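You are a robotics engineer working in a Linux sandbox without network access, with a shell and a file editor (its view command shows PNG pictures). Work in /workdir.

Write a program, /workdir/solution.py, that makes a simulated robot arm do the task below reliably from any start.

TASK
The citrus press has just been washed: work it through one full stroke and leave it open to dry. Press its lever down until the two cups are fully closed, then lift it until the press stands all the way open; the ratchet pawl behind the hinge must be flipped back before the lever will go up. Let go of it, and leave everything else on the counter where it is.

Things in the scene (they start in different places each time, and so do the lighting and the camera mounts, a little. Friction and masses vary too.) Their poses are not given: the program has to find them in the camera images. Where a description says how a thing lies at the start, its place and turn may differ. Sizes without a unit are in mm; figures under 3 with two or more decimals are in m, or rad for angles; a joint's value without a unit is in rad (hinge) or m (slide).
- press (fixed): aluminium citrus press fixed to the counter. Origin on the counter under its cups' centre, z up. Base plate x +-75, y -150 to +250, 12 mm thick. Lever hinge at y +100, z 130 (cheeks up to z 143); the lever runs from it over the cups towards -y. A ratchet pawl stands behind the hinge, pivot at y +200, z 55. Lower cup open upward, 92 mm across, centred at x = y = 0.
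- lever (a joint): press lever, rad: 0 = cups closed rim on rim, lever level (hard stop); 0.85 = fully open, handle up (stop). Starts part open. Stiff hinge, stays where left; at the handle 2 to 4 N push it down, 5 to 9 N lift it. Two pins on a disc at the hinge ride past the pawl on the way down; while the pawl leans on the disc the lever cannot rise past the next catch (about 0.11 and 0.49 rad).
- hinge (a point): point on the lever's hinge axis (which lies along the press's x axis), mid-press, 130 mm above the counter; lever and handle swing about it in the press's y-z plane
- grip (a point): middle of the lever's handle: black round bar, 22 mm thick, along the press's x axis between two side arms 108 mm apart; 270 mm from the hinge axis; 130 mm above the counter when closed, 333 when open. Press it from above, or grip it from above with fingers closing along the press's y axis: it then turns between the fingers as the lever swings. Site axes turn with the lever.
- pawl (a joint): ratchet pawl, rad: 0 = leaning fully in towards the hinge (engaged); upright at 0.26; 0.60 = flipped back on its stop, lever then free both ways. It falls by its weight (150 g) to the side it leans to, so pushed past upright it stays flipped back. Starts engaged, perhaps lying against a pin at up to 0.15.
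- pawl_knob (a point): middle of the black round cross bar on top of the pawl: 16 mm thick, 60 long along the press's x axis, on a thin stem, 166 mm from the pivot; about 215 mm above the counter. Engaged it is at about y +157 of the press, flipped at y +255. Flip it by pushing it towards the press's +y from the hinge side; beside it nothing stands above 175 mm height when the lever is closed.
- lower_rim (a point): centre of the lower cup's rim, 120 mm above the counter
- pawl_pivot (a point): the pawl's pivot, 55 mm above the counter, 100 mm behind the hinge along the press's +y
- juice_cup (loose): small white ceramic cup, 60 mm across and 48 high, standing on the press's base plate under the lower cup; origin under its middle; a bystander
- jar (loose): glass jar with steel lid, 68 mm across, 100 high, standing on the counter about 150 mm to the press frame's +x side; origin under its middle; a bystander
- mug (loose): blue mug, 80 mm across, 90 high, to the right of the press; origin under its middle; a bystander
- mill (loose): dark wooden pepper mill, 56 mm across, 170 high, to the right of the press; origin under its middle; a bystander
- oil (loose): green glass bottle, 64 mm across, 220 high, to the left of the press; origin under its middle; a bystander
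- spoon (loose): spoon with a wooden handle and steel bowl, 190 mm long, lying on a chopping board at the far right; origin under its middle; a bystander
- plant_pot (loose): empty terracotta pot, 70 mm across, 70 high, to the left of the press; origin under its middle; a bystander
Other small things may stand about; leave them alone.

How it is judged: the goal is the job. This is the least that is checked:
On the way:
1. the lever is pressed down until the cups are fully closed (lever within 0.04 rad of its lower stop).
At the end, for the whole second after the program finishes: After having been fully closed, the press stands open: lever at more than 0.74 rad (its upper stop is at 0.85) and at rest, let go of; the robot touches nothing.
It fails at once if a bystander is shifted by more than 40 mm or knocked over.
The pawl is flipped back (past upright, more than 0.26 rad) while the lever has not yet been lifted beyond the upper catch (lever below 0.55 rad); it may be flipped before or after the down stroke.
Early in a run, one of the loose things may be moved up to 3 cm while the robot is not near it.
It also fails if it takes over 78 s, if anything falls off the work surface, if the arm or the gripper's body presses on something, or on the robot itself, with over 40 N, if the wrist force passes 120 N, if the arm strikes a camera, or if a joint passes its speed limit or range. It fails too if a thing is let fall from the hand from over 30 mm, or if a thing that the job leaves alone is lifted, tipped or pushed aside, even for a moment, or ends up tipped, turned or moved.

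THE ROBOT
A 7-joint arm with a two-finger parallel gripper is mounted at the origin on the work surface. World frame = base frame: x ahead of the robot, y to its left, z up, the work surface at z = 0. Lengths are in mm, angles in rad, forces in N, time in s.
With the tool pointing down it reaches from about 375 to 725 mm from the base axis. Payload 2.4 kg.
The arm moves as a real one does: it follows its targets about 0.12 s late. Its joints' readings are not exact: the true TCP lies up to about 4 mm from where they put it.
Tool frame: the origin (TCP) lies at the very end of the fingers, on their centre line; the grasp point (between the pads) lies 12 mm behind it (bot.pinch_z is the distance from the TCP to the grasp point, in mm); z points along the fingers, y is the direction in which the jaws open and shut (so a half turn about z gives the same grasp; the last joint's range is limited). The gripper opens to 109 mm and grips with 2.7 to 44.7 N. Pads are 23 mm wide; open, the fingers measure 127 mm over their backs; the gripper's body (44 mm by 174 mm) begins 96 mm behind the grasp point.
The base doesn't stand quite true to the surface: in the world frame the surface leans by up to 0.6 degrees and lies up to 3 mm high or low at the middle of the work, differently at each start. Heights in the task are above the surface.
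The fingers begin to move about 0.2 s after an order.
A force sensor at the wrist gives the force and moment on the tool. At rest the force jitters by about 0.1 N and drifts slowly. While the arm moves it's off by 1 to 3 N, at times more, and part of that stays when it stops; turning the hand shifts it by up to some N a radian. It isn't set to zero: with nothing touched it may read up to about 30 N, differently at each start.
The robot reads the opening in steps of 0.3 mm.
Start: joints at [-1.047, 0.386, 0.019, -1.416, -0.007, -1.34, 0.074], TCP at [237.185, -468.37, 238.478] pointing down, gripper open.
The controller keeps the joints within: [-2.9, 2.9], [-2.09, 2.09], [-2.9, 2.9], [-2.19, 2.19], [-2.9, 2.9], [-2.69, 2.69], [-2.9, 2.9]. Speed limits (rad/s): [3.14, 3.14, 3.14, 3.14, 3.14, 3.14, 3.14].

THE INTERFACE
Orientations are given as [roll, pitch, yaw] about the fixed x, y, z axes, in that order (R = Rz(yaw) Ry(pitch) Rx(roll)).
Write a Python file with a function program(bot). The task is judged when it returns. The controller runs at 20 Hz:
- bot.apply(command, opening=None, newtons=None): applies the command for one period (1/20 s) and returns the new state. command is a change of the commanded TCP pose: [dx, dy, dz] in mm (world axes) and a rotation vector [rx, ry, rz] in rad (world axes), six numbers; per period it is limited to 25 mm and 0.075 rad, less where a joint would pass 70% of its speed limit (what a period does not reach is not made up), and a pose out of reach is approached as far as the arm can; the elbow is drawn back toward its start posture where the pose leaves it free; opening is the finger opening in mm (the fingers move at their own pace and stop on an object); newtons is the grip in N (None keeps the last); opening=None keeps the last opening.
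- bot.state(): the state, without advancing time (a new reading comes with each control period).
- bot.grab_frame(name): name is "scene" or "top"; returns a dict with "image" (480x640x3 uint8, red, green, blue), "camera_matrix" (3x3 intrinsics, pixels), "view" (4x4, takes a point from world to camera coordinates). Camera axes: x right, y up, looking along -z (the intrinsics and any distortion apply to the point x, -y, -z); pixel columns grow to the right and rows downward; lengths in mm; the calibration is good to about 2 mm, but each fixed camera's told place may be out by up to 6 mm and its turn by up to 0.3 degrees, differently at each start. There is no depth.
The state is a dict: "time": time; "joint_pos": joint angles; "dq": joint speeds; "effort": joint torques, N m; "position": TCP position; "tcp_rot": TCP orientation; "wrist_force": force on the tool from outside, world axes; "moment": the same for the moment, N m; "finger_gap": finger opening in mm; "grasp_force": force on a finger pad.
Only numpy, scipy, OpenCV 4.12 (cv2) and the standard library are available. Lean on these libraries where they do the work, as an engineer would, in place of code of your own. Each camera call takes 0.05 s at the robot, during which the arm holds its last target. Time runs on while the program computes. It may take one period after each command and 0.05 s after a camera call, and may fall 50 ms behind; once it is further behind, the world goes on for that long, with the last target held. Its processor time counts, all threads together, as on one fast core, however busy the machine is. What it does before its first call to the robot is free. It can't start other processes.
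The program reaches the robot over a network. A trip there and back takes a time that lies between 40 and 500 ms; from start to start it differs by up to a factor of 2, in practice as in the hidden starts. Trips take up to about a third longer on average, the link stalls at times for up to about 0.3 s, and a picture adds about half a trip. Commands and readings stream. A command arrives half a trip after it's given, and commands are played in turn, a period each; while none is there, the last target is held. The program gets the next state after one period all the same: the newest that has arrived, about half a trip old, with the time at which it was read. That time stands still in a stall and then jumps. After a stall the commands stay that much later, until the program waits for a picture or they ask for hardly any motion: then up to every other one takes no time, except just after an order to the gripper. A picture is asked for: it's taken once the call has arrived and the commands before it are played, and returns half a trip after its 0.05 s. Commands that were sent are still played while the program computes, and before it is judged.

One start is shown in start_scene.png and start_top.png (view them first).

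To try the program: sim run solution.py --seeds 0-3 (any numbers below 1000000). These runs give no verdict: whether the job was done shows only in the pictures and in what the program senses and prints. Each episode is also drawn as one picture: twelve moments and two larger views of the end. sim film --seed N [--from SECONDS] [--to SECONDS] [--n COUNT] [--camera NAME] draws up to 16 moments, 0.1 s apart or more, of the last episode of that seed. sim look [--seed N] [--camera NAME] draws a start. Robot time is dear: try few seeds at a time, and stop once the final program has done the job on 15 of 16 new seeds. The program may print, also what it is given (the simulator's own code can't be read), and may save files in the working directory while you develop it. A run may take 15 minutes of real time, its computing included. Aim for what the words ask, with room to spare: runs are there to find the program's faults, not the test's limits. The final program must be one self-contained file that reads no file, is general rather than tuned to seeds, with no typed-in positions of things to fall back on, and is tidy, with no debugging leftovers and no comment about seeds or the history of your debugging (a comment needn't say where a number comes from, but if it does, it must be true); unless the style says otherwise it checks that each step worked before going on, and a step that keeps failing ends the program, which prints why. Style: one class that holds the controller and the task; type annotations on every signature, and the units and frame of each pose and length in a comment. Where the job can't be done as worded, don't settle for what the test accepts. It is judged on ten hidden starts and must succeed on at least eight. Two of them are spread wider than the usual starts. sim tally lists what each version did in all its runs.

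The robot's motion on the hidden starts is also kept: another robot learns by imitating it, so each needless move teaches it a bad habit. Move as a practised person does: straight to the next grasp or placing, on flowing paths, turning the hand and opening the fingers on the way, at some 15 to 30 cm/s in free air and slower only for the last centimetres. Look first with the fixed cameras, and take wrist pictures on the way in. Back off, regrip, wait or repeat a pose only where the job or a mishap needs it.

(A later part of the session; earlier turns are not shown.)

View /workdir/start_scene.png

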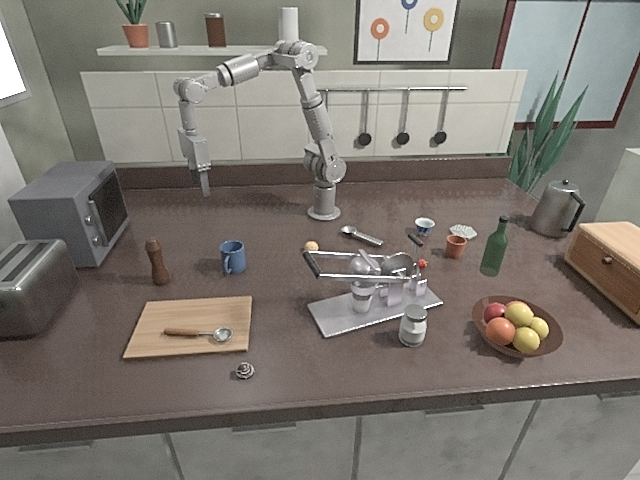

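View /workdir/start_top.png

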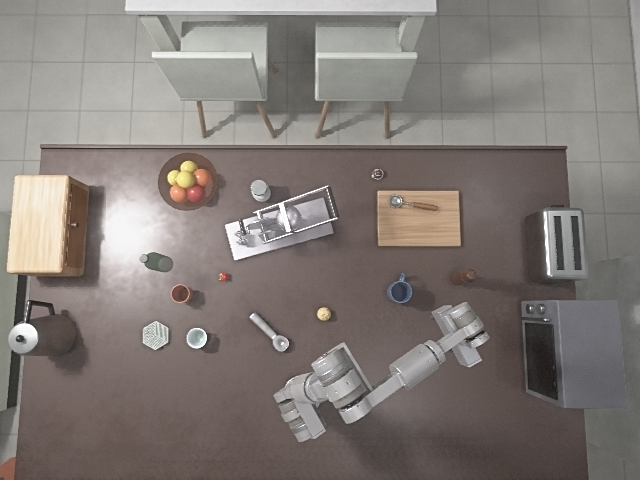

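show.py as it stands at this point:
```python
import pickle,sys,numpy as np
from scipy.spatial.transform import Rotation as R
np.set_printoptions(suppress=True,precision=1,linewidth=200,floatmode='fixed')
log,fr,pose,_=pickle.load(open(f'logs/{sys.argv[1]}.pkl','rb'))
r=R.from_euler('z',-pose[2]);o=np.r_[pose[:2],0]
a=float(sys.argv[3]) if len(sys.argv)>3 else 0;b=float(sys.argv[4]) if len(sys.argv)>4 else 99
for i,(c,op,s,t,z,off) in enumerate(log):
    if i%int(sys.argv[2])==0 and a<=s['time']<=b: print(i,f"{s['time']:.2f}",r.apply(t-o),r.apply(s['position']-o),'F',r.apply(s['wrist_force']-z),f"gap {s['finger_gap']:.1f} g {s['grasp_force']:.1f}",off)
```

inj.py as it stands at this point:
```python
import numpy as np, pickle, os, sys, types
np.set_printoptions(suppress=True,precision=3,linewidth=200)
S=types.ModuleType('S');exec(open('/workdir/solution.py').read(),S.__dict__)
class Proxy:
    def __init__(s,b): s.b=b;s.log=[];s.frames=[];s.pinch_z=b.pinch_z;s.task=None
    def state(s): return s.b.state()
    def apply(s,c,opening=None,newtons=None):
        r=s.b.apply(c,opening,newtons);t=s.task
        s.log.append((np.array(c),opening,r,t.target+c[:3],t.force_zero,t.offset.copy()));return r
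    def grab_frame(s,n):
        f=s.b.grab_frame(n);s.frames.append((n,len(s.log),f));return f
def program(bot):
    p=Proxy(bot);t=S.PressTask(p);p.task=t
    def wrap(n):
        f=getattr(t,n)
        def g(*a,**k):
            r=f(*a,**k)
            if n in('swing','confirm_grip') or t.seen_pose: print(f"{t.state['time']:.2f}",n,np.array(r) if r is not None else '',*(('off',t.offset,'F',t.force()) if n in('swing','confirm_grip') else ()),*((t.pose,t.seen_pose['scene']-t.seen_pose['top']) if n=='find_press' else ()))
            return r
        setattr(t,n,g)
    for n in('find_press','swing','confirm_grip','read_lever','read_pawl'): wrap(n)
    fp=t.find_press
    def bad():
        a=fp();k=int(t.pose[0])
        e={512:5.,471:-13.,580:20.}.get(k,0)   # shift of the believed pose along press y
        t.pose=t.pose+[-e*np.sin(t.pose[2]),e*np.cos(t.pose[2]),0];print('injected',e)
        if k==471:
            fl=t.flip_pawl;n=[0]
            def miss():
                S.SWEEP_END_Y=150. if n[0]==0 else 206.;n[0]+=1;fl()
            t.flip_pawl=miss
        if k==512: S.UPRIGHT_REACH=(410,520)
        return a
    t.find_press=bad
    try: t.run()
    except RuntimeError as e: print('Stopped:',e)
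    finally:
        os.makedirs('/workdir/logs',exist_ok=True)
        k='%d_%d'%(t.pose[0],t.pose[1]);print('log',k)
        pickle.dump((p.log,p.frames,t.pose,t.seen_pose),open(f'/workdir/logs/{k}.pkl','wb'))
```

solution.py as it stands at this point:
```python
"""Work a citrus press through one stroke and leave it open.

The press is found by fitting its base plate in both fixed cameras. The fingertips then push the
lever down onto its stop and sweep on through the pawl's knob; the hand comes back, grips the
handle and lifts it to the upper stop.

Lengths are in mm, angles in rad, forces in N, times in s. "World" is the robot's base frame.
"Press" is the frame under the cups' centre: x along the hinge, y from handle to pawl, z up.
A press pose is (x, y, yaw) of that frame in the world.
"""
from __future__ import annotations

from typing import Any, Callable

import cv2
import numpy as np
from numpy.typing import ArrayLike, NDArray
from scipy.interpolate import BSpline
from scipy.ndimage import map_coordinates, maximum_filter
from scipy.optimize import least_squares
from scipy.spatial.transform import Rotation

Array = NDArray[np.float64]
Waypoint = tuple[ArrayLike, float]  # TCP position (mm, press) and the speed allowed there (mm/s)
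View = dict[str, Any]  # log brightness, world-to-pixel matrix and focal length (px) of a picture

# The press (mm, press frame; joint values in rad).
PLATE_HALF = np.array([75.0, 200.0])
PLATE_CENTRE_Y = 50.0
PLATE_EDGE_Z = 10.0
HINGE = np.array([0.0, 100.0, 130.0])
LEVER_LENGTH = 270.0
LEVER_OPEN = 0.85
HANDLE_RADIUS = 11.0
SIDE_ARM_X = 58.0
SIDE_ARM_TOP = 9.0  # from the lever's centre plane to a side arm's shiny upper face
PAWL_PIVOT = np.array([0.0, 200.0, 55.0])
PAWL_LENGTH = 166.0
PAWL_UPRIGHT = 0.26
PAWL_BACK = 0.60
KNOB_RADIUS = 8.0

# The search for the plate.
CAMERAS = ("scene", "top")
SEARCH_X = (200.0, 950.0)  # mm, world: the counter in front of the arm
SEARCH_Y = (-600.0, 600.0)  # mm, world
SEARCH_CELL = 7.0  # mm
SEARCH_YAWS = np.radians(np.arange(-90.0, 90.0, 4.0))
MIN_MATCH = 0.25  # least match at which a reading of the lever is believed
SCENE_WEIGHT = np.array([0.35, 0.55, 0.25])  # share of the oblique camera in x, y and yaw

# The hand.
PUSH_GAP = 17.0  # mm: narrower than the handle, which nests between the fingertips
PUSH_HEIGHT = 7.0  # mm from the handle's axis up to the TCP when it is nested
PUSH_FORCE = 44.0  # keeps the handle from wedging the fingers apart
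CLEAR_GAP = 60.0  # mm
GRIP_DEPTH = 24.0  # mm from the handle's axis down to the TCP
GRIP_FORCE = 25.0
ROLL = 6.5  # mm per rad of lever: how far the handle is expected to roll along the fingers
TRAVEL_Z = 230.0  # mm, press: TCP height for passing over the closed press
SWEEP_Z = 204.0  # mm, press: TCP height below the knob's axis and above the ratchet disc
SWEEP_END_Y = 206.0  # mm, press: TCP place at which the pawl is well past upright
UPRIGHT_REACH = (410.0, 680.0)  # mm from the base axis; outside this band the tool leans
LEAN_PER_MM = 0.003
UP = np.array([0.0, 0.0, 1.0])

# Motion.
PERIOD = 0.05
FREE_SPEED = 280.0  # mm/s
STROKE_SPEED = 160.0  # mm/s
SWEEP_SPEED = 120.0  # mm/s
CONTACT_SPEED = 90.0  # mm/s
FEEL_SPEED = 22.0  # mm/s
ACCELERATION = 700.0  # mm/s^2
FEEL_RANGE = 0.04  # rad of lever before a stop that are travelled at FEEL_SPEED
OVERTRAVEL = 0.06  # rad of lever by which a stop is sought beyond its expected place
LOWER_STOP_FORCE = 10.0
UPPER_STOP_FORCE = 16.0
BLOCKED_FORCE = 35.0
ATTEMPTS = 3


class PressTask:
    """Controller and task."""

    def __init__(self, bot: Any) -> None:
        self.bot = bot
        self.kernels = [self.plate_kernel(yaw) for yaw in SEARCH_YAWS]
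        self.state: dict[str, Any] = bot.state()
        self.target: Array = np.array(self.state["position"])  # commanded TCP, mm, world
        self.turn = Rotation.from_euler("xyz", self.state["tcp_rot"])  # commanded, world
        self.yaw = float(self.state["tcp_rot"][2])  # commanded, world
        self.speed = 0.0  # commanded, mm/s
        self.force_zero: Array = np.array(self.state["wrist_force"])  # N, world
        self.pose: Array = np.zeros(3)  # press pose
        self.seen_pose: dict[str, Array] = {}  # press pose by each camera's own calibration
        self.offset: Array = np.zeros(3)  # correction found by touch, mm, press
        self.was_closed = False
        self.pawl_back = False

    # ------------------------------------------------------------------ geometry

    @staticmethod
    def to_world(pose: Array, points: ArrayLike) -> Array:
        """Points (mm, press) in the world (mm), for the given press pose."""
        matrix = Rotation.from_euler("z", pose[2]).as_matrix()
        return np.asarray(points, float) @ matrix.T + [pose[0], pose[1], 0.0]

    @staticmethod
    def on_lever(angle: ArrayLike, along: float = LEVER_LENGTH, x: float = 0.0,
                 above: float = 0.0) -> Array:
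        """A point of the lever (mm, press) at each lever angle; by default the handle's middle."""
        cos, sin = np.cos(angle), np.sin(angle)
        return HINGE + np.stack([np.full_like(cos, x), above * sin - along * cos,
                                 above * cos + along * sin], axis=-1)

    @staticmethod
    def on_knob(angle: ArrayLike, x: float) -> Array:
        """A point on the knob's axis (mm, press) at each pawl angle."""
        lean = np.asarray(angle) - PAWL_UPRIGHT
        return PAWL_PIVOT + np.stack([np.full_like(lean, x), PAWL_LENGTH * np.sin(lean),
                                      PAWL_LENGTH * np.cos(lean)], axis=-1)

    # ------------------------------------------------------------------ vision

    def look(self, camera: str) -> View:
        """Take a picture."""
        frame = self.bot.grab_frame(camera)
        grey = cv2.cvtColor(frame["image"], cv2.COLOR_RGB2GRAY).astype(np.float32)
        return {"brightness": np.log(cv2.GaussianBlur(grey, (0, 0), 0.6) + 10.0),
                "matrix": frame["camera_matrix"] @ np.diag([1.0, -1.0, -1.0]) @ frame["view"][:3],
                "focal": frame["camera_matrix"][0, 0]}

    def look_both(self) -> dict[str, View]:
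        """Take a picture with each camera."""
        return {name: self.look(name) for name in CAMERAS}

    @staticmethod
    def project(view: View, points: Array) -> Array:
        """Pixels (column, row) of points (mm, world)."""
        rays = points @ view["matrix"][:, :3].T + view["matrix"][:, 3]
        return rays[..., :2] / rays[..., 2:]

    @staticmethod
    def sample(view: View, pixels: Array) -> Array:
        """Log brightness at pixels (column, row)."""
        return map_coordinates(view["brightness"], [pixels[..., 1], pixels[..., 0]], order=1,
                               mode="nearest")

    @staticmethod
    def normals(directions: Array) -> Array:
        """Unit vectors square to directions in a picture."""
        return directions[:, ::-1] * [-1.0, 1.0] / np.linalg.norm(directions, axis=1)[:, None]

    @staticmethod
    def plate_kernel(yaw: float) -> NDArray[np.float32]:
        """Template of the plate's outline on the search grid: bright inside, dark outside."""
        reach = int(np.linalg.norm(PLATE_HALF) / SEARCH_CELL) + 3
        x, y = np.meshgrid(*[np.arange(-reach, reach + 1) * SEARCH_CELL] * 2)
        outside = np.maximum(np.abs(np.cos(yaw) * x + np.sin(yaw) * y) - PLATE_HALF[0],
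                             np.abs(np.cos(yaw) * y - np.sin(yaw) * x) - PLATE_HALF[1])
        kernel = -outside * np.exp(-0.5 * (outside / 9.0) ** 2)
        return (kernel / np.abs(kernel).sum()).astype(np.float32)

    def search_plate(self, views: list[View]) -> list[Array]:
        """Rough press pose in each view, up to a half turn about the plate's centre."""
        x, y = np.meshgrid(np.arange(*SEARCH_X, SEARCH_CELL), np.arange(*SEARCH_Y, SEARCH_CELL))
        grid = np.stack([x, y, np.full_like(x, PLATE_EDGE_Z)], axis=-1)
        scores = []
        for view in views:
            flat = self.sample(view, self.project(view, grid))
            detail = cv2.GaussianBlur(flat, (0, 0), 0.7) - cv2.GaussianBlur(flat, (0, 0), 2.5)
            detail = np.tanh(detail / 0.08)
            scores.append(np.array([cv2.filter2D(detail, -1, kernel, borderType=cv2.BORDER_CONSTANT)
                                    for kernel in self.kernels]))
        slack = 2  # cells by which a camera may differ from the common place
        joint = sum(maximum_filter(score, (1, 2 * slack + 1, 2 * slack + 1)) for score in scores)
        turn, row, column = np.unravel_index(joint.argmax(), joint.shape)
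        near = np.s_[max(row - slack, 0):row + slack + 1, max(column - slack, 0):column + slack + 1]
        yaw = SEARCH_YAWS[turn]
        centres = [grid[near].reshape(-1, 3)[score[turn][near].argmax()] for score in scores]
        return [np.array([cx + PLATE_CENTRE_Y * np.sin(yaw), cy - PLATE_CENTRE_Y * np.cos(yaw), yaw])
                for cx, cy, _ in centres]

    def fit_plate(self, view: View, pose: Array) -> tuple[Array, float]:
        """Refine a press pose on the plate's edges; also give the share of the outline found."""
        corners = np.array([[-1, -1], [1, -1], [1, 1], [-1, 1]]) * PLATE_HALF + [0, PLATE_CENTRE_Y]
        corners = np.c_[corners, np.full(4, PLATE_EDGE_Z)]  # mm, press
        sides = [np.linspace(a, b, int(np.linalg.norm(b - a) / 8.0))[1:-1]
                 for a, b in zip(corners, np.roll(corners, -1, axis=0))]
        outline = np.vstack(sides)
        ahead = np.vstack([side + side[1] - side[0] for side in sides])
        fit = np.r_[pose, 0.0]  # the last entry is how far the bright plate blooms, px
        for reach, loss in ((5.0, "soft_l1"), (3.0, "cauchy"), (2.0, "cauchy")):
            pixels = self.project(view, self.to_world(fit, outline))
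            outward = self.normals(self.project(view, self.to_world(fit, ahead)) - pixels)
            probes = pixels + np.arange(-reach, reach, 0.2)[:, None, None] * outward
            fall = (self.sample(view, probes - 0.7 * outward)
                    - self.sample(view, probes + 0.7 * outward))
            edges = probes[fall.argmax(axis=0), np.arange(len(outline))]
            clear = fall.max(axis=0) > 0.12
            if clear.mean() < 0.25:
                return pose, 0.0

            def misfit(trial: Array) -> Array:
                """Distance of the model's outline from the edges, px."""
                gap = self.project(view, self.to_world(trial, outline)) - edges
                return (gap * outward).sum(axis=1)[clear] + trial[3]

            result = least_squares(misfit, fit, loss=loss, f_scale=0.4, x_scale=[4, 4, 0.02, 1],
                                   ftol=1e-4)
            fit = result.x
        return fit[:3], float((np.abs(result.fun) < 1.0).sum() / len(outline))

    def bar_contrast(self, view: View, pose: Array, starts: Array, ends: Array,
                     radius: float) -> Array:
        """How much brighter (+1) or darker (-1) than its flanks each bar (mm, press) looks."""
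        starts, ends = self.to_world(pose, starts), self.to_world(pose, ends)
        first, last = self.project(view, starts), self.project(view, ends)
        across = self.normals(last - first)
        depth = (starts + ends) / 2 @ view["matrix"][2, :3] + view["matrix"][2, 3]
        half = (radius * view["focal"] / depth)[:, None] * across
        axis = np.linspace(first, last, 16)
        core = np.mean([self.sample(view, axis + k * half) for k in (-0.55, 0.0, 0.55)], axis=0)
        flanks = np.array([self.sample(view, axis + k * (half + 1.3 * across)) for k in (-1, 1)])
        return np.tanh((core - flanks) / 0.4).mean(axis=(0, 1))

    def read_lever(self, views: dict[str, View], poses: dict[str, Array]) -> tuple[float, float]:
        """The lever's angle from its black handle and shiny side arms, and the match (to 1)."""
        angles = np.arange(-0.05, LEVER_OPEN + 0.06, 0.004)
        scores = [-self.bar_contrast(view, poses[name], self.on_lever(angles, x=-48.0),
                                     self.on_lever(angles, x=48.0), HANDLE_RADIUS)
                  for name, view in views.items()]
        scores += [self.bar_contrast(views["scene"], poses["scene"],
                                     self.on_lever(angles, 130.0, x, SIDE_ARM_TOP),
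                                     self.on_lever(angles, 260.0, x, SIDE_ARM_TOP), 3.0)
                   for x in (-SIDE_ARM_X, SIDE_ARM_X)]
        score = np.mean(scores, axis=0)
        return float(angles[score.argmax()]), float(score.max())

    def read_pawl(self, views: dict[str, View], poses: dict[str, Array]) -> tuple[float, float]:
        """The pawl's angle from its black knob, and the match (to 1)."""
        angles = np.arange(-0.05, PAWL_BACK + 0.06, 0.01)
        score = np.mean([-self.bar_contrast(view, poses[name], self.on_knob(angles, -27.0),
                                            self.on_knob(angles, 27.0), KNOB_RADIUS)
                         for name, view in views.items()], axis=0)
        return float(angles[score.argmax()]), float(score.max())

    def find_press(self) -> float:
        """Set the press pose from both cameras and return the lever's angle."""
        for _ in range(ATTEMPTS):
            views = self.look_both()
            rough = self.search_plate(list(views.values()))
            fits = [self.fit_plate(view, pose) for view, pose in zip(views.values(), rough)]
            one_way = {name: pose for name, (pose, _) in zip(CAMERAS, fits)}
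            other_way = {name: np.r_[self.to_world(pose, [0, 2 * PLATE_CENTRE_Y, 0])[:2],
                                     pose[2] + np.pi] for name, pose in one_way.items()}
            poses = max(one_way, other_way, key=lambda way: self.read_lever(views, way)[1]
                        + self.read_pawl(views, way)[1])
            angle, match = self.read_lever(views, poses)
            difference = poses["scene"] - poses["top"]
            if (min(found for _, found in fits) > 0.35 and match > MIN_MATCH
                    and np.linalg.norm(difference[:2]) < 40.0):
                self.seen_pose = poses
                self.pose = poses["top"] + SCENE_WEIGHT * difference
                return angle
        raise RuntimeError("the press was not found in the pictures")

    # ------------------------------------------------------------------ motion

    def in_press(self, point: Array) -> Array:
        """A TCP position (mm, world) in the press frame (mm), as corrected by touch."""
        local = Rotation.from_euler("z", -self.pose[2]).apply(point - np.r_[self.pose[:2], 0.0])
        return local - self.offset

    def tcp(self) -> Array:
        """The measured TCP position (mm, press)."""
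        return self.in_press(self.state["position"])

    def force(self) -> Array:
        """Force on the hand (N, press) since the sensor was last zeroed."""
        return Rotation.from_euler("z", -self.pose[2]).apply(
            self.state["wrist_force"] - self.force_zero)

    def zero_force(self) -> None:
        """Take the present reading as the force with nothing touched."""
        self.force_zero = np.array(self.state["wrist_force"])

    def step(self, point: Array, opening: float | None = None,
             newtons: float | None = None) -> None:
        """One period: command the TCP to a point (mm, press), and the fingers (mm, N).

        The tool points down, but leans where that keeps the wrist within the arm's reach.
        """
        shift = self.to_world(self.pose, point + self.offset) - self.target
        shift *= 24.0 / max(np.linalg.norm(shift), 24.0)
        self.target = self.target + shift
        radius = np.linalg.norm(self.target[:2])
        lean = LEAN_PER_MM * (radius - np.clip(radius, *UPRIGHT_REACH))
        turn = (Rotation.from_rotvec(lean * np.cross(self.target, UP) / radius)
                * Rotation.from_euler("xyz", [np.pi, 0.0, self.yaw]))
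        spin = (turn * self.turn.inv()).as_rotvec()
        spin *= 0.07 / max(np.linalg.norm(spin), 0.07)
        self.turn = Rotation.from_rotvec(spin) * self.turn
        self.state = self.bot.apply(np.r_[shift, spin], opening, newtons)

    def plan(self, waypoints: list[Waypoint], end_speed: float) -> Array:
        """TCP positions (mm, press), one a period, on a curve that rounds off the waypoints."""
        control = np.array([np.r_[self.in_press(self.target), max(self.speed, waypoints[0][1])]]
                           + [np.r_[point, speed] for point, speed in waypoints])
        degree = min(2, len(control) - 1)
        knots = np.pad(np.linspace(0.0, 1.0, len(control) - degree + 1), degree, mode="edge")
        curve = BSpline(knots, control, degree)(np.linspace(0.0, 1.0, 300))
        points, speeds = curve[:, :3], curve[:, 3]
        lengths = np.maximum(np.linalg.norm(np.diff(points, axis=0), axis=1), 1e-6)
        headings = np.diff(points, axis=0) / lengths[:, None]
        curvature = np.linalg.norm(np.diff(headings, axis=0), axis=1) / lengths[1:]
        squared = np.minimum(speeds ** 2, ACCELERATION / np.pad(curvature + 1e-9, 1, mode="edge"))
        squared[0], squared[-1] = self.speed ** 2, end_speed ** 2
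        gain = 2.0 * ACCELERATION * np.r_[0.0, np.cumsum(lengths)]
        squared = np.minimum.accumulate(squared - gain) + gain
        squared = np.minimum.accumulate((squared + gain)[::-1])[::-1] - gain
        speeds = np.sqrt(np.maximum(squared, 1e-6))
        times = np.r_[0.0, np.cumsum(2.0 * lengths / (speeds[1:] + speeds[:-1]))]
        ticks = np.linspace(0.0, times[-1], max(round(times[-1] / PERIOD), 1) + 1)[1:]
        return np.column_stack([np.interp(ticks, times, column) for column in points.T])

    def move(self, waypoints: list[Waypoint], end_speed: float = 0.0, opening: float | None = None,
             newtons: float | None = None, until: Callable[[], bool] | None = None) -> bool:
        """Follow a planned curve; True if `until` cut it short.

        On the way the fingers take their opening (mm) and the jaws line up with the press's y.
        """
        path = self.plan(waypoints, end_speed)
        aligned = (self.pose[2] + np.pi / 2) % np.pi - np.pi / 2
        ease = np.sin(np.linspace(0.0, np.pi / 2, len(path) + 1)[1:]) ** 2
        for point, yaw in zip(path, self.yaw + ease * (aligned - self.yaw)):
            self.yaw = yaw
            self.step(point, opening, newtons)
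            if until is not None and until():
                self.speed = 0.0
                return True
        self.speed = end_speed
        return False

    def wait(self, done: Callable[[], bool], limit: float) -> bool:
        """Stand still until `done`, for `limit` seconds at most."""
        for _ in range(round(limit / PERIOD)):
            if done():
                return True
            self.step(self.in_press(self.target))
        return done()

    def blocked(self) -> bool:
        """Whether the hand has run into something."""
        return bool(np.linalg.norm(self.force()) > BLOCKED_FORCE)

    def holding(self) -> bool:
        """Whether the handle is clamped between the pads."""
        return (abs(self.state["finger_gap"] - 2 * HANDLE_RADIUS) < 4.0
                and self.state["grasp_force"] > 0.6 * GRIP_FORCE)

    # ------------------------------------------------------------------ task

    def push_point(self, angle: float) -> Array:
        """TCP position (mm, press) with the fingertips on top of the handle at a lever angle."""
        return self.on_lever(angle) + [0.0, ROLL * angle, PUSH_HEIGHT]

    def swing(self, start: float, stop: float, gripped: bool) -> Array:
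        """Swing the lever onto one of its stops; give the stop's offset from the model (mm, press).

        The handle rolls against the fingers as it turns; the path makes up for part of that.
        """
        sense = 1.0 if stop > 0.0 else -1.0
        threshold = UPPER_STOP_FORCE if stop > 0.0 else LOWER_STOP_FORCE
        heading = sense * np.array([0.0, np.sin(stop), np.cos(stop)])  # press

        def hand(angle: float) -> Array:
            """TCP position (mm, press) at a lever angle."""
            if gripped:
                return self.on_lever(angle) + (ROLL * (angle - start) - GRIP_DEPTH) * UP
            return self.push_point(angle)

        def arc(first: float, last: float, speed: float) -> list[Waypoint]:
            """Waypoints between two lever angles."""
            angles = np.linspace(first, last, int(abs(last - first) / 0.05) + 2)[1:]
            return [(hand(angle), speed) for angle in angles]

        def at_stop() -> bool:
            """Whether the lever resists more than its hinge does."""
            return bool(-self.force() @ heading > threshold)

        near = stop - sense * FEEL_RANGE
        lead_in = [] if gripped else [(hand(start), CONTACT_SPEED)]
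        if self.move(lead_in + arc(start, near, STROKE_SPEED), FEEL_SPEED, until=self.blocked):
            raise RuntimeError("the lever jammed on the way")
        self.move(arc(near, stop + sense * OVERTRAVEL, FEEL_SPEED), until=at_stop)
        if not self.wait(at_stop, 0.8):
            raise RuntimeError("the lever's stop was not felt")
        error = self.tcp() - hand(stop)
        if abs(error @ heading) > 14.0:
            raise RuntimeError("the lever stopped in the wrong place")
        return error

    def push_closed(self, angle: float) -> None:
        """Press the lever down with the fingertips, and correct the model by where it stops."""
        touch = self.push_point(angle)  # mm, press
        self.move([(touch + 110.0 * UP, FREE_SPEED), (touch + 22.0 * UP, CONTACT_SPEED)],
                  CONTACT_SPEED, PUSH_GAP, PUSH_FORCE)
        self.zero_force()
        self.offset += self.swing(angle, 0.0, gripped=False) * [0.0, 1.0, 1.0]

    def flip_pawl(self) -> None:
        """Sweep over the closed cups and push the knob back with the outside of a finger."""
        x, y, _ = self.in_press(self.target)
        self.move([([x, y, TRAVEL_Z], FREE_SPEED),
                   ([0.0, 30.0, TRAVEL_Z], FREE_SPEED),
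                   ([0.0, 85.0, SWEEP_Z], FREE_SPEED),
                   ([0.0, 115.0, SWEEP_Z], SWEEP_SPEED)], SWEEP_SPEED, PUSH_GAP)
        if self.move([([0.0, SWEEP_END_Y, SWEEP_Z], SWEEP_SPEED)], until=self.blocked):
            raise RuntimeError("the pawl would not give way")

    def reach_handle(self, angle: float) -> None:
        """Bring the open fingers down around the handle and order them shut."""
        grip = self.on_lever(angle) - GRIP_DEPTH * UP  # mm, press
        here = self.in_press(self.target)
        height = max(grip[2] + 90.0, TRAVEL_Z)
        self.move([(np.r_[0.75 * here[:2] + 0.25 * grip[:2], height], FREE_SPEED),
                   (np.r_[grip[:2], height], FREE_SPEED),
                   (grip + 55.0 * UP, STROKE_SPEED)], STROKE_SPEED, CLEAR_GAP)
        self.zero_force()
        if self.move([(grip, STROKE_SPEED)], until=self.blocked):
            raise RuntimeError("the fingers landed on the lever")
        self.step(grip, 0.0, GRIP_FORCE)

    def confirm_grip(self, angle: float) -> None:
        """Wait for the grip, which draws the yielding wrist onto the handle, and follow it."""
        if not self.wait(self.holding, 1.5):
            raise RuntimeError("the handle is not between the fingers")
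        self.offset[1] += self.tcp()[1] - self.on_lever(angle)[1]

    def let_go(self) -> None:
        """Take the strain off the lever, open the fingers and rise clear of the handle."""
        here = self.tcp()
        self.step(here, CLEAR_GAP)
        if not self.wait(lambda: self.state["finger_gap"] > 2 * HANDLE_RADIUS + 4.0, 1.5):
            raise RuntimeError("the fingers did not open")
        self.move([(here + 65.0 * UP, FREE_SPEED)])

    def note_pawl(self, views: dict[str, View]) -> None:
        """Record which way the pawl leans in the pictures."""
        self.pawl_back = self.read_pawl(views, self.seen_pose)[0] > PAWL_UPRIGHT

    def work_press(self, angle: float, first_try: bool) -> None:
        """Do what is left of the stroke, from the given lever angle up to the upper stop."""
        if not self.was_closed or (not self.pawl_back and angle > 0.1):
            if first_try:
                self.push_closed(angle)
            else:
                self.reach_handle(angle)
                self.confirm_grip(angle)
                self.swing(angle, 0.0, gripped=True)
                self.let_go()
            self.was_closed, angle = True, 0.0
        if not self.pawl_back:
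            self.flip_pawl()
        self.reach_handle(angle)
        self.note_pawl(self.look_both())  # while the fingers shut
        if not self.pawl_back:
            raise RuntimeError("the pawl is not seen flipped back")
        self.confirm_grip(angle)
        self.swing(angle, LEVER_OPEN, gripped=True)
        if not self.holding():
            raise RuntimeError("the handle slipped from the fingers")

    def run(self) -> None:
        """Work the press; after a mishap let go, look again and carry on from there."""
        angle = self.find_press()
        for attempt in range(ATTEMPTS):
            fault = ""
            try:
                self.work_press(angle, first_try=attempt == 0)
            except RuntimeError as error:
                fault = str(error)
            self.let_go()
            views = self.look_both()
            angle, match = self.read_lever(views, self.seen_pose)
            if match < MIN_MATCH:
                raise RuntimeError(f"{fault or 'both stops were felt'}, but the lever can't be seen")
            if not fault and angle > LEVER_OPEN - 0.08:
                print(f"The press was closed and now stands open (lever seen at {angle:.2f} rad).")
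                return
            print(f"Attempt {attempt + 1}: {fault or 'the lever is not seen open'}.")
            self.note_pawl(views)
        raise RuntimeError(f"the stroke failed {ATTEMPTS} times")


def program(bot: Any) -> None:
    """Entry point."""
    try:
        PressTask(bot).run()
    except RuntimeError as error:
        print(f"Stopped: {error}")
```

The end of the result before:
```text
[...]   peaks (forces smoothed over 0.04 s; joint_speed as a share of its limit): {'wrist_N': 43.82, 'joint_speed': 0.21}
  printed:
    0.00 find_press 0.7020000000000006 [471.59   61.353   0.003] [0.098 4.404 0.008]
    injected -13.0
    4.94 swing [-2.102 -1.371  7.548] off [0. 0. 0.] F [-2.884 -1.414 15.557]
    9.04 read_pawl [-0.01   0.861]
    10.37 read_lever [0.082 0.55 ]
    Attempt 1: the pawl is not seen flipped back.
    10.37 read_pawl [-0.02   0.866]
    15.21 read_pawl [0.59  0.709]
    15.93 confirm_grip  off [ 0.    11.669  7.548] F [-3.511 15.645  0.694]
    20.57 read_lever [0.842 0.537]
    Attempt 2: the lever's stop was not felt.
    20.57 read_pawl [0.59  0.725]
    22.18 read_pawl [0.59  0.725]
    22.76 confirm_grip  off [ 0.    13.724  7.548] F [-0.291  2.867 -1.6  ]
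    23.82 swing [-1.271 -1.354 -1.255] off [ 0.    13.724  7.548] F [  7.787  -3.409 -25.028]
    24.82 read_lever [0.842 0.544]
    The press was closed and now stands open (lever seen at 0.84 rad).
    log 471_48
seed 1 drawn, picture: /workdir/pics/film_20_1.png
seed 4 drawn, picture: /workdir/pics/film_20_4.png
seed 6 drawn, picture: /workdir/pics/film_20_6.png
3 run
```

```bash
cd /workdir; python3 show.py 471_48 2 8.8 10.4; echo; python3 show.py 471_48 3 15 20; echo;  python3 show.py 512_93 2 11 13
```

```text
168 8.84 [  -0.0 -171.4  115.4] [  -1.2 -170.4  188.6] F [ 0.5 -0.1 -0.7] gap 59.9 g 0.0 [ 0.0 -1.4  7.5]
170 8.93 [  -0.0 -171.4  111.7] [   0.1 -173.4  173.0] F [-0.0 -0.8 -1.5] gap 59.9 g 0.0 [ 0.0 -1.4  7.5]
172 9.04 [  -0.0 -171.4  113.5] [  -0.4 -173.7  155.2] F [ 0.6 -0.5 -0.6] gap 59.9 g 0.0 [ 0.0 -1.4  7.5]
174 9.71 [  -0.2 -172.7  139.2] [  -1.0 -163.6  113.8] F [-3.4 12.8  8.0] gap 33.4 g 6.0 [ 0.0 -1.4  7.5]
176 9.82 [  -0.3 -172.8  149.3] [  -1.2 -157.8  117.9] F [  1.8  14.4 -11.8] gap 21.6 g 25.0 [ 0.0 -1.4  7.5]
178 9.92 [  -0.3 -173.0  166.2] [  -1.1 -157.2  130.4] F [ 1.5 14.7 -9.4] gap 21.9 g 14.3 [ 0.0 -1.4  7.5]
180 10.01 [  -0.3 -173.3  189.8] [  -1.4 -161.0  138.9] F [ 0.5  5.2 -6.1] gap 30.8 g 2.6 [ 0.0 -1.4  7.5]
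182 10.12 [  -0.4 -173.5  208.4] [  -2.3 -167.9  154.3] F [ 0.0 -0.5 -1.0] gap 45.8 g 0.0 [ 0.0 -1.4  7.5]
184 10.22 [  -0.4 -173.6  218.5] [  -1.5 -171.9  173.5] F [ 0.2 -0.6 -0.3] gap 57.6 g 0.0 [ 0.0 -1.4  7.5]
186 10.32 [  -0.4 -173.7  221.9] [  -1.6 -173.0  193.0] F [-0.5 -0.7 -0.7] gap 59.6 g 0.0 [ 0.0 -1.4  7.5]

273 15.06 [   0.0 -170.5  134.8] [  -0.8 -171.0  189.9] F [-1.4  0.4  0.2] gap 59.9 g 0.0 [ 0.0 -1.4  7.5]
276 15.21 [   0.0 -170.5  135.7] [  -1.2 -171.9  165.9] F [-0.7  0.9 -0.6] gap 59.9 g 0.0 [ 0.0 -1.4  7.5]
279 15.88 [   0.0 -170.5  135.7] [  -1.4 -158.3  134.8] F [-3.3 17.9  0.2] gap 23.6 g 8.3 [ 0.0 -1.4  7.5]
282 16.02 [   0.0 -166.3  139.6] [  -1.4 -157.4  134.5] F [-3.6 14.2  1.3] gap 21.6 g 25.0 [ 0.0 11.7  7.5]
285 16.18 [  -0.0 -153.2  156.0] [  -1.4 -157.4  134.5] F [-1.9 11.5 -2.0] gap 21.6 g 24.9 [ 0.0 11.7  7.5]
288 16.32 [  -0.0 -152.0  172.9] [  -1.4 -157.0  141.2] F [ 1.4  1.1 -9.6] gap 21.6 g 24.9 [ 0.0 11.7  7.5]
291 16.47 [   0.0 -145.6  197.3] [  -1.3 -155.3  156.8] F [ 3.1  0.7 -9.9] gap 21.6 g 25.0 [ 0.0 11.7  7.5]
294 16.62 [  -0.0 -137.6  219.8] [  -1.1 -151.3  179.6] F [ 3.1 -0.9 -9.9] gap 21.6 g 25.0 [ 0.0 11.7  7.5]
297 16.77 [  -0.0 -127.6  241.6] [  -0.9 -145.4  202.5] F [ 3.1  0.0 -9.8] gap 21.6 g 25.0 [ 0.0 11.7  7.5]
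300 16.93 [   0.0 -115.8  262.4] [  -0.7 -137.7  224.8] F [ 3.5 -0.5 -8.2] gap 21.6 g 25.0 [ 0.0 11.7  7.5]
303 17.05 [  -0.0 -102.3  282.2] [  -0.6 -130.0  242.5] F [ 3.1 -1.6 -9.2] gap 21.6 g 25.0 [ 0.0 11.7  7.5]
306 17.23 [  0.0 -87.2 300.7] [  -0.3 -118.7  264.0] F [ 2.5 -0.9 -7.6] gap 21.6 g 25.0 [ 0.0 11.7  7.5]
309 17.38 [ -0.0 -74.7 313.7] [  -0.3 -114.6  270.9] F [ 4.6 -1.2 -9.5] gap 21.6 g 25.0 [ 0.0 11.7  7.5]
312 17.52 [ -0.0 -72.9 315.4] [  -0.1 -103.2  287.9] F [ 5.6 -2.4 -9.0] gap 21.6 g 25.0 [ 0.0 11.7  7.5]
315 17.68 [  0.0 -70.4 317.6] [  0.1 -90.2 304.6] F [ 3.9 -2.5 -8.7] gap 21.6 g 25.0 [ 0.0 11.7  7.5]
318 17.82 [ -0.0 -68.0 319.9] [  0.2 -83.1 312.7] F [ 5.4 -2.4 -7.9] gap 21.6 g 25.0 [ 0.0 11.7  7.5]
321 17.97 [  0.0 -65.5 322.1] [  0.3 -80.7 315.4] F [ 5.5 -2.7 -7.8] gap 21.6 g 25.0 [ 0.0 11.7  7.5]
324 18.12 [  0.0 -63.0 324.3] [  0.3 -78.4 317.8] F [ 5.8 -2.8 -7.8] gap 21.6 g 25.0 [ 0.0 11.7  7.5]
327 18.27 [ -0.0 -60.5 326.5] [  0.3 -76.2 320.1] F [ 5.5 -2.8 -7.6] gap 21.6 g 25.0 [ 0.0 11.7  7.5]
330 18.42 [ -0.0 -58.0 328.7] [  0.4 -74.1 322.3] F [ 5.7 -3.0 -7.2] gap 21.6 g 25.0 [ 0.0 11.7  7.5]
333 18.57 [  0.0 -55.5 330.9] [  0.4 -71.7 324.7] F [ 5.7 -3.2 -7.3] gap 21.6 g 25.0 [ 0.0 11.7  7.5]
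336 18.72 [  0.0 -53.5 332.6] [  0.4 -69.5 326.8] F [ 6.1 -3.6 -7.1] gap 21.6 g 25.0 [ 0.0 11.7  7.5]
339 18.88 [ -0.0 -54.0 332.1] [  0.5 -67.0 329.1] F [ 5.2 -3.9 -7.3] gap 21.6 g 25.0 [ 0.0 11.7  7.5]
342 19.02 [ -0.0 -54.0 332.1] [  0.5 -65.8 330.4] F [  7.0  -5.8 -13.4] gap 21.6 g 25.0 [ 0.0 11.7  7.5]
345 19.18 [ -0.0 -54.0 332.1] [  0.5 -65.7 330.4] F [  8.0  -6.4 -15.6] gap 21.6 g 25.0 [ 0.0 11.7  7.5]
348 19.32 [ -0.0 -54.0 332.1] [  0.5 -65.7 330.4] F [  8.1  -6.7 -15.9] gap 21.6 g 25.0 [ 0.0 11.7  7.5]
351 19.48 [ -0.0 -54.0 332.1] [  0.5 -65.7 330.4] F [  8.1  -6.8 -16.0] gap 21.6 g 25.0 [ 0.0 11.7  7.5]
354 19.62 [  0.5 -65.7 330.4] [  0.5 -65.7 330.4] F [  8.2  -7.0 -16.0] gap 21.6 g 25.0 [ 0.0 11.7  7.5]
357 19.77 [  0.5 -65.7 330.4] [  0.5 -65.8 330.4] F [  7.4  -1.5 -12.8] gap 21.6 g 25.0 [ 0.0 11.7  7.5]
360 19.92 [  0.5 -65.7 330.4] [ -3.6 -66.1 331.1] F [-5.7  0.8  0.1] gap 25.6 g 0.0 [ 0.0 11.7  7.5]

206 11.00 [   0.0 -126.7  278.7] [   0.3 -150.6  243.2] F [ 4.5 -3.2 -7.6] gap 21.6 g 25.0 [  0.0 -13.0   3.1]
208 11.10 [  -0.0 -116.9  291.0] [   0.4 -143.2  256.7] F [ 3.9 -3.1 -7.2] gap 21.6 g 25.0 [  0.0 -13.0   3.1]
210 11.21 [  -0.0 -106.3  302.8] [   0.5 -134.3  271.0] F [ 4.1 -3.7 -6.6] gap 21.6 g 25.0 [  0.0 -13.0   3.1]
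212 11.30 [  0.0 -99.4 309.8] [   0.5 -126.2  282.5] F [ 3.6 -3.4 -6.5] gap 21.6 g 25.0 [  0.0 -13.0   3.1]
214 11.41 [  0.0 -97.8 311.4] [   0.7 -116.4  295.0] F [ 4.2 -4.4 -6.6] gap 21.6 g 25.0 [  0.0 -13.0   3.1]
216 11.50 [ -0.0 -96.7 312.2] [   0.7 -110.0  302.4] F [ 3.5 -4.8 -5.0] gap 21.6 g 25.0 [  0.0 -13.0   3.1]
218 11.61 [ -0.0 -95.1 313.7] [   0.7 -106.3  306.6] F [ 3.3 -4.8 -5.1] gap 21.6 g 25.0 [  0.0 -13.0   3.1]
220 11.70 [  0.0 -93.5 315.2] [   0.8 -104.6  308.4] F [ 3.6 -5.1 -5.4] gap 21.6 g 25.0 [  0.0 -13.0   3.1]
222 11.80 [  0.0 -91.8 316.7] [   0.8 -103.1  310.0] F [ 3.8 -5.0 -5.1] gap 21.6 g 25.0 [  0.0 -13.0   3.1]
224 11.90 [ -0.0 -90.2 318.2] [   0.8 -101.6  311.6] F [ 3.8 -5.0 -4.5] gap 21.6 g 25.0 [  0.0 -13.0   3.1]
226 12.00 [  0.0 -88.5 319.7] [   0.8 -100.1  313.1] F [ 4.4 -5.7 -5.0] gap 21.6 g 25.0 [  0.0 -13.0   3.1]
228 12.10 [ -0.0 -86.8 321.2] [  0.8 -98.5 314.7] F [ 4.2 -5.0 -5.0] gap 21.6 g 25.0 [  0.0 -13.0   3.1]
230 12.21 [  0.0 -85.2 322.6] [  0.8 -96.8 316.4] F [ 3.8 -5.0 -4.2] gap 21.6 g 25.0 [  0.0 -13.0   3.1]
232 12.30 [ -0.0 -83.5 324.1] [  0.8 -95.3 317.8] F [ 3.9 -5.1 -4.0] gap 21.6 g 25.0 [  0.0 -13.0   3.1]
234 12.40 [ -0.0 -81.8 325.5] [  0.9 -93.7 319.4] F [ 4.0 -5.7 -4.1] gap 21.6 g 25.0 [  0.0 -13.0   3.1]
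236 12.51 [  0.0 -80.1 327.0] [  0.9 -91.9 321.1] F [ 3.6 -5.1 -3.6] gap 21.6 g 25.0 [  0.0 -13.0   3.1]
238 12.61 [  0.0 -78.5 328.4] [  0.9 -90.3 322.7] F [ 3.9 -5.6 -7.9] gap 21.6 g 25.0 [  0.0 -13.0   3.1]
240 12.71 [  0.0 -78.7 328.2] [  0.8 -90.2 322.8] F [  6.9  -8.4 -17.1] gap 21.6 g 25.0 [  0.0 -13.0   3.1]
242 12.80 [  0.8 -90.2 322.8] [  0.8 -90.2 322.9] F [  7.9  -9.4 -20.4] gap 21.6 g 25.0 [  0.0 -13.0   3.1]
244 12.90 [  0.8 -90.2 322.8] [  0.9 -90.3 322.7] F [ 3.0 -1.1 -4.8] gap 21.6 g 25.0 [  0.0 -13.0   3.1]
246 13.00 [  0.8 -90.2 322.8] [  0.8 -90.0 322.7] F [ 0.3 -1.4  1.2] gap 22.8 g 0.0 [  0.0 -13.0   3.1]
```

```bash
cd /workdir; python3 - <<'E'
s=open('solution.py').read()
def rep(a,b):
    global s
    assert s.count(a)==1,a
    s=s.replace(a,b)
rep('''FEEL_SPEED = 22.0  # mm/s
''','')
rep('''FEEL_RANGE = 0.04  # rad of lever before a stop that are travelled at FEEL_SPEED
OVERTRAVEL = 0.06  # rad of lever by which a stop is sought beyond its expected place
LOWER_STOP_FORCE = 10.0
UPPER_STOP_FORCE = 16.0
''','''FEEL_RANGE = 0.04  # rad of lever before a stop that are travelled slowly
# Feeling for a stop: speed (mm/s), travel beyond its expected place (rad), force that tells it (N).
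FEEL_LOWER = (22.0, 0.06, 10.0)
FEEL_UPPER = (30.0, 0.12, 16.0)
''')
rep("threshold = UPPER_STOP_FORCE if stop > 0.0 else LOWER_STOP_FORCE","feel_speed, overtravel, threshold = FEEL_UPPER if stop > 0.0 else FEEL_LOWER")
rep("STROKE_SPEED), FEEL_SPEED,","STROKE_SPEED), feel_speed,")
rep("sense * OVERTRAVEL, FEEL_SPEED","sense * overtravel, feel_speed")
rep('''        if not self.pawl_back:
            raise RuntimeError("the pawl is not seen flipped back")
        self.confirm_grip(angle)
''','''        self.confirm_grip(angle)
        if not self.pawl_back:
            raise RuntimeError("the pawl is not seen flipped back")
''')
rep("CLEAR_GAP = 60.0  # mm\n","CLEAR_GAP = 60.0  # mm\nWIDE_GAP = 105.0  # mm: for a handle whose place has not been confirmed by touch\n")
rep('''    def reach_handle(self, angle: float) -> None:
        """Bring the open fingers down around the handle and order them shut."""''','''    def reach_handle(self, angle: float, opening: float) -> None:
        """Bring the fingers, open by `opening` mm, down around the handle and order them shut."""''')
rep("STROKE_SPEED, CLEAR_GAP)","STROKE_SPEED, opening)")
rep('''                self.reach_handle(angle)
''','''                self.reach_handle(angle, WIDE_GAP)
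''')
rep('''        self.reach_handle(angle)
''','''        self.reach_handle(angle, CLEAR_GAP)
''')
open('solution.py','w').write(s)
d=open('inj.py').read()
d=d.replace("{512:5.,471:-13.,580:20.}","{471:-13.,580:28.}")
open('inj.py','w').write(d)
open('reach.py','w').write('''
import numpy as np,types
np.set_printoptions(suppress=True,precision=2,linewidth=200)
S=types.ModuleType('S');exec(open('/workdir/solution.py').read(),S.__dict__)
def program(bot):
    t=S.PressTask(bot)
    for r,z in((730,350),(770,350),(790,230),(520,260),(380,230),(340,230),(380,380)):
        p=np.array([r*np.cos(-.5),r*np.sin(-.5),z]);t.move([(p,250.)]);t.wait(lambda:False,.5)
        e=S.Rotation.from_euler('xyz',t.state['tcp_rot'])*t.turn.inv()
        print(r,z,t.tcp()-p,e.as_rotvec(),t.state['joint_pos'])
''')
E
sim run inj.py --seeds 4,6; sim run reach.py --seeds 1
```

```text
seed 4: ran (23.18 s, 0.06 s of it while the program computed)
  peaks (forces smoothed over 0.04 s; joint_speed as a share of its limit): {'wrist_N': 37.57, 'joint_speed': 0.35}
  printed:
    0.00 find_press 0.5580000000000005 [580.627   9.169  -0.495] [-5.842  2.789  0.005]
    injected 28.0
    7.42 read_lever [0.11  0.512]
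    Attempt 1: the lever's stop was not felt.
    7.42 read_pawl [-0.01   0.615]
    10.38 confirm_grip  off [  0.    -26.861   0.   ] F [ -0.974 -25.828  -0.509]
    11.53 swing [0.588 0.54  2.279] off [  0.    -26.861   0.   ] F [-0.498  0.249 13.256]
    17.23 read_pawl [0.59  0.648]
    17.85 confirm_grip  off [  0.    -26.321   0.   ] F [ 0.394 -1.943  0.078]
    20.29 swing [-0.675  1.178 -0.297] off [  0.    -26.321   0.   ] F [  5.536  -0.883 -28.254]
    21.35 read_lever [0.85  0.566]
    The press was closed and now stands open (lever seen at 0.85 rad).
    log 593_33
seed 6: ran (22.22 s, 0.06 s of it while the program computed)
  peaks (forces smoothed over 0.04 s; joint_speed as a share of its limit): {'wrist_N': 50.79, 'joint_speed': 0.23}
  printed:
    0.00 find_press 0.7020000000000006 [471.59   61.353   0.003] [0.098 4.404 0.008]
    injected -13.0
    4.94 swing [-2.102 -1.371  7.548] off [0. 0. 0.] F [-2.884 -1.414 15.557]
    9.04 read_pawl [-0.01   0.861]
    9.82 confirm_grip  off [ 0.    12.165  7.548] F [-5.596 16.099 15.6  ]
    10.82 read_lever [-0.006  0.458]
    Attempt 1: the pawl is not seen flipped back.
    10.82 read_pawl [-0.02   0.866]
    15.85 read_pawl [0.59  0.719]
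    16.57 confirm_grip  off [ 0.    12.058  7.548] F [ 0.103 -0.245 -0.072]
    19.17 swing [0.323 0.333 2.835] off [ 0.    12.058  7.548] F [ 11.33   -4.803 -25.621]
    20.15 read_lever [0.842 0.544]
    The press was closed and now stands open (lever seen at 0.84 rad).
    log 471_48
seed 4 drawn, picture: /workdir/pics/film_22_4.png
seed 6 drawn, picture: /workdir/pics/film_22_6.png
2 run
seed 1: ran (12.19 s)
  peaks (forces smoothed over 0.04 s; joint_speed as a share of its limit): {'wrist_N': 1.33, 'joint_speed': 0.46}
  printed:
    730 350 [-2.32 -3.74  1.32] [-0. -0. -0.] [-0.52  0.82  0.37 -0.32 -0.32 -1.87 -0.4 ]
    770 350 [-0.99 -1.55  0.58] [-0. -0. -0.] [-0.51  0.8   0.31 -0.38 -0.27 -1.7  -0.4 ]
    790 230 [-0.82 -1.01  3.05] [-0. -0.  0.] [-0.52  0.73  0.18 -0.89 -0.16 -1.2  -0.38]
    520 260 [-0.89 -1.74  0.88] [-0. -0. -0.] [-0.48  0.36  0.07 -1.39 -0.03 -1.39 -0.41]
    380 230 [-1.08 -1.64  1.28] [-0. -0. -0.] [-0.41  0.16 -0.01 -1.76  0.01 -1.32 -0.42]
    340 230 [-0.68 -0.92  1.22] [-0. -0.  0.] [-0.39  0.16 -0.02 -1.76  0.02 -1.42 -0.42]
    380 380 [-0.73 -0.81  1.01] [-0. -0.  0.] [-0.41  0.11 -0.01 -1.38  0.01 -1.74 -0.42]
seed 1 drawn, picture: /workdir/pics/film_23_1.png
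1 run
```

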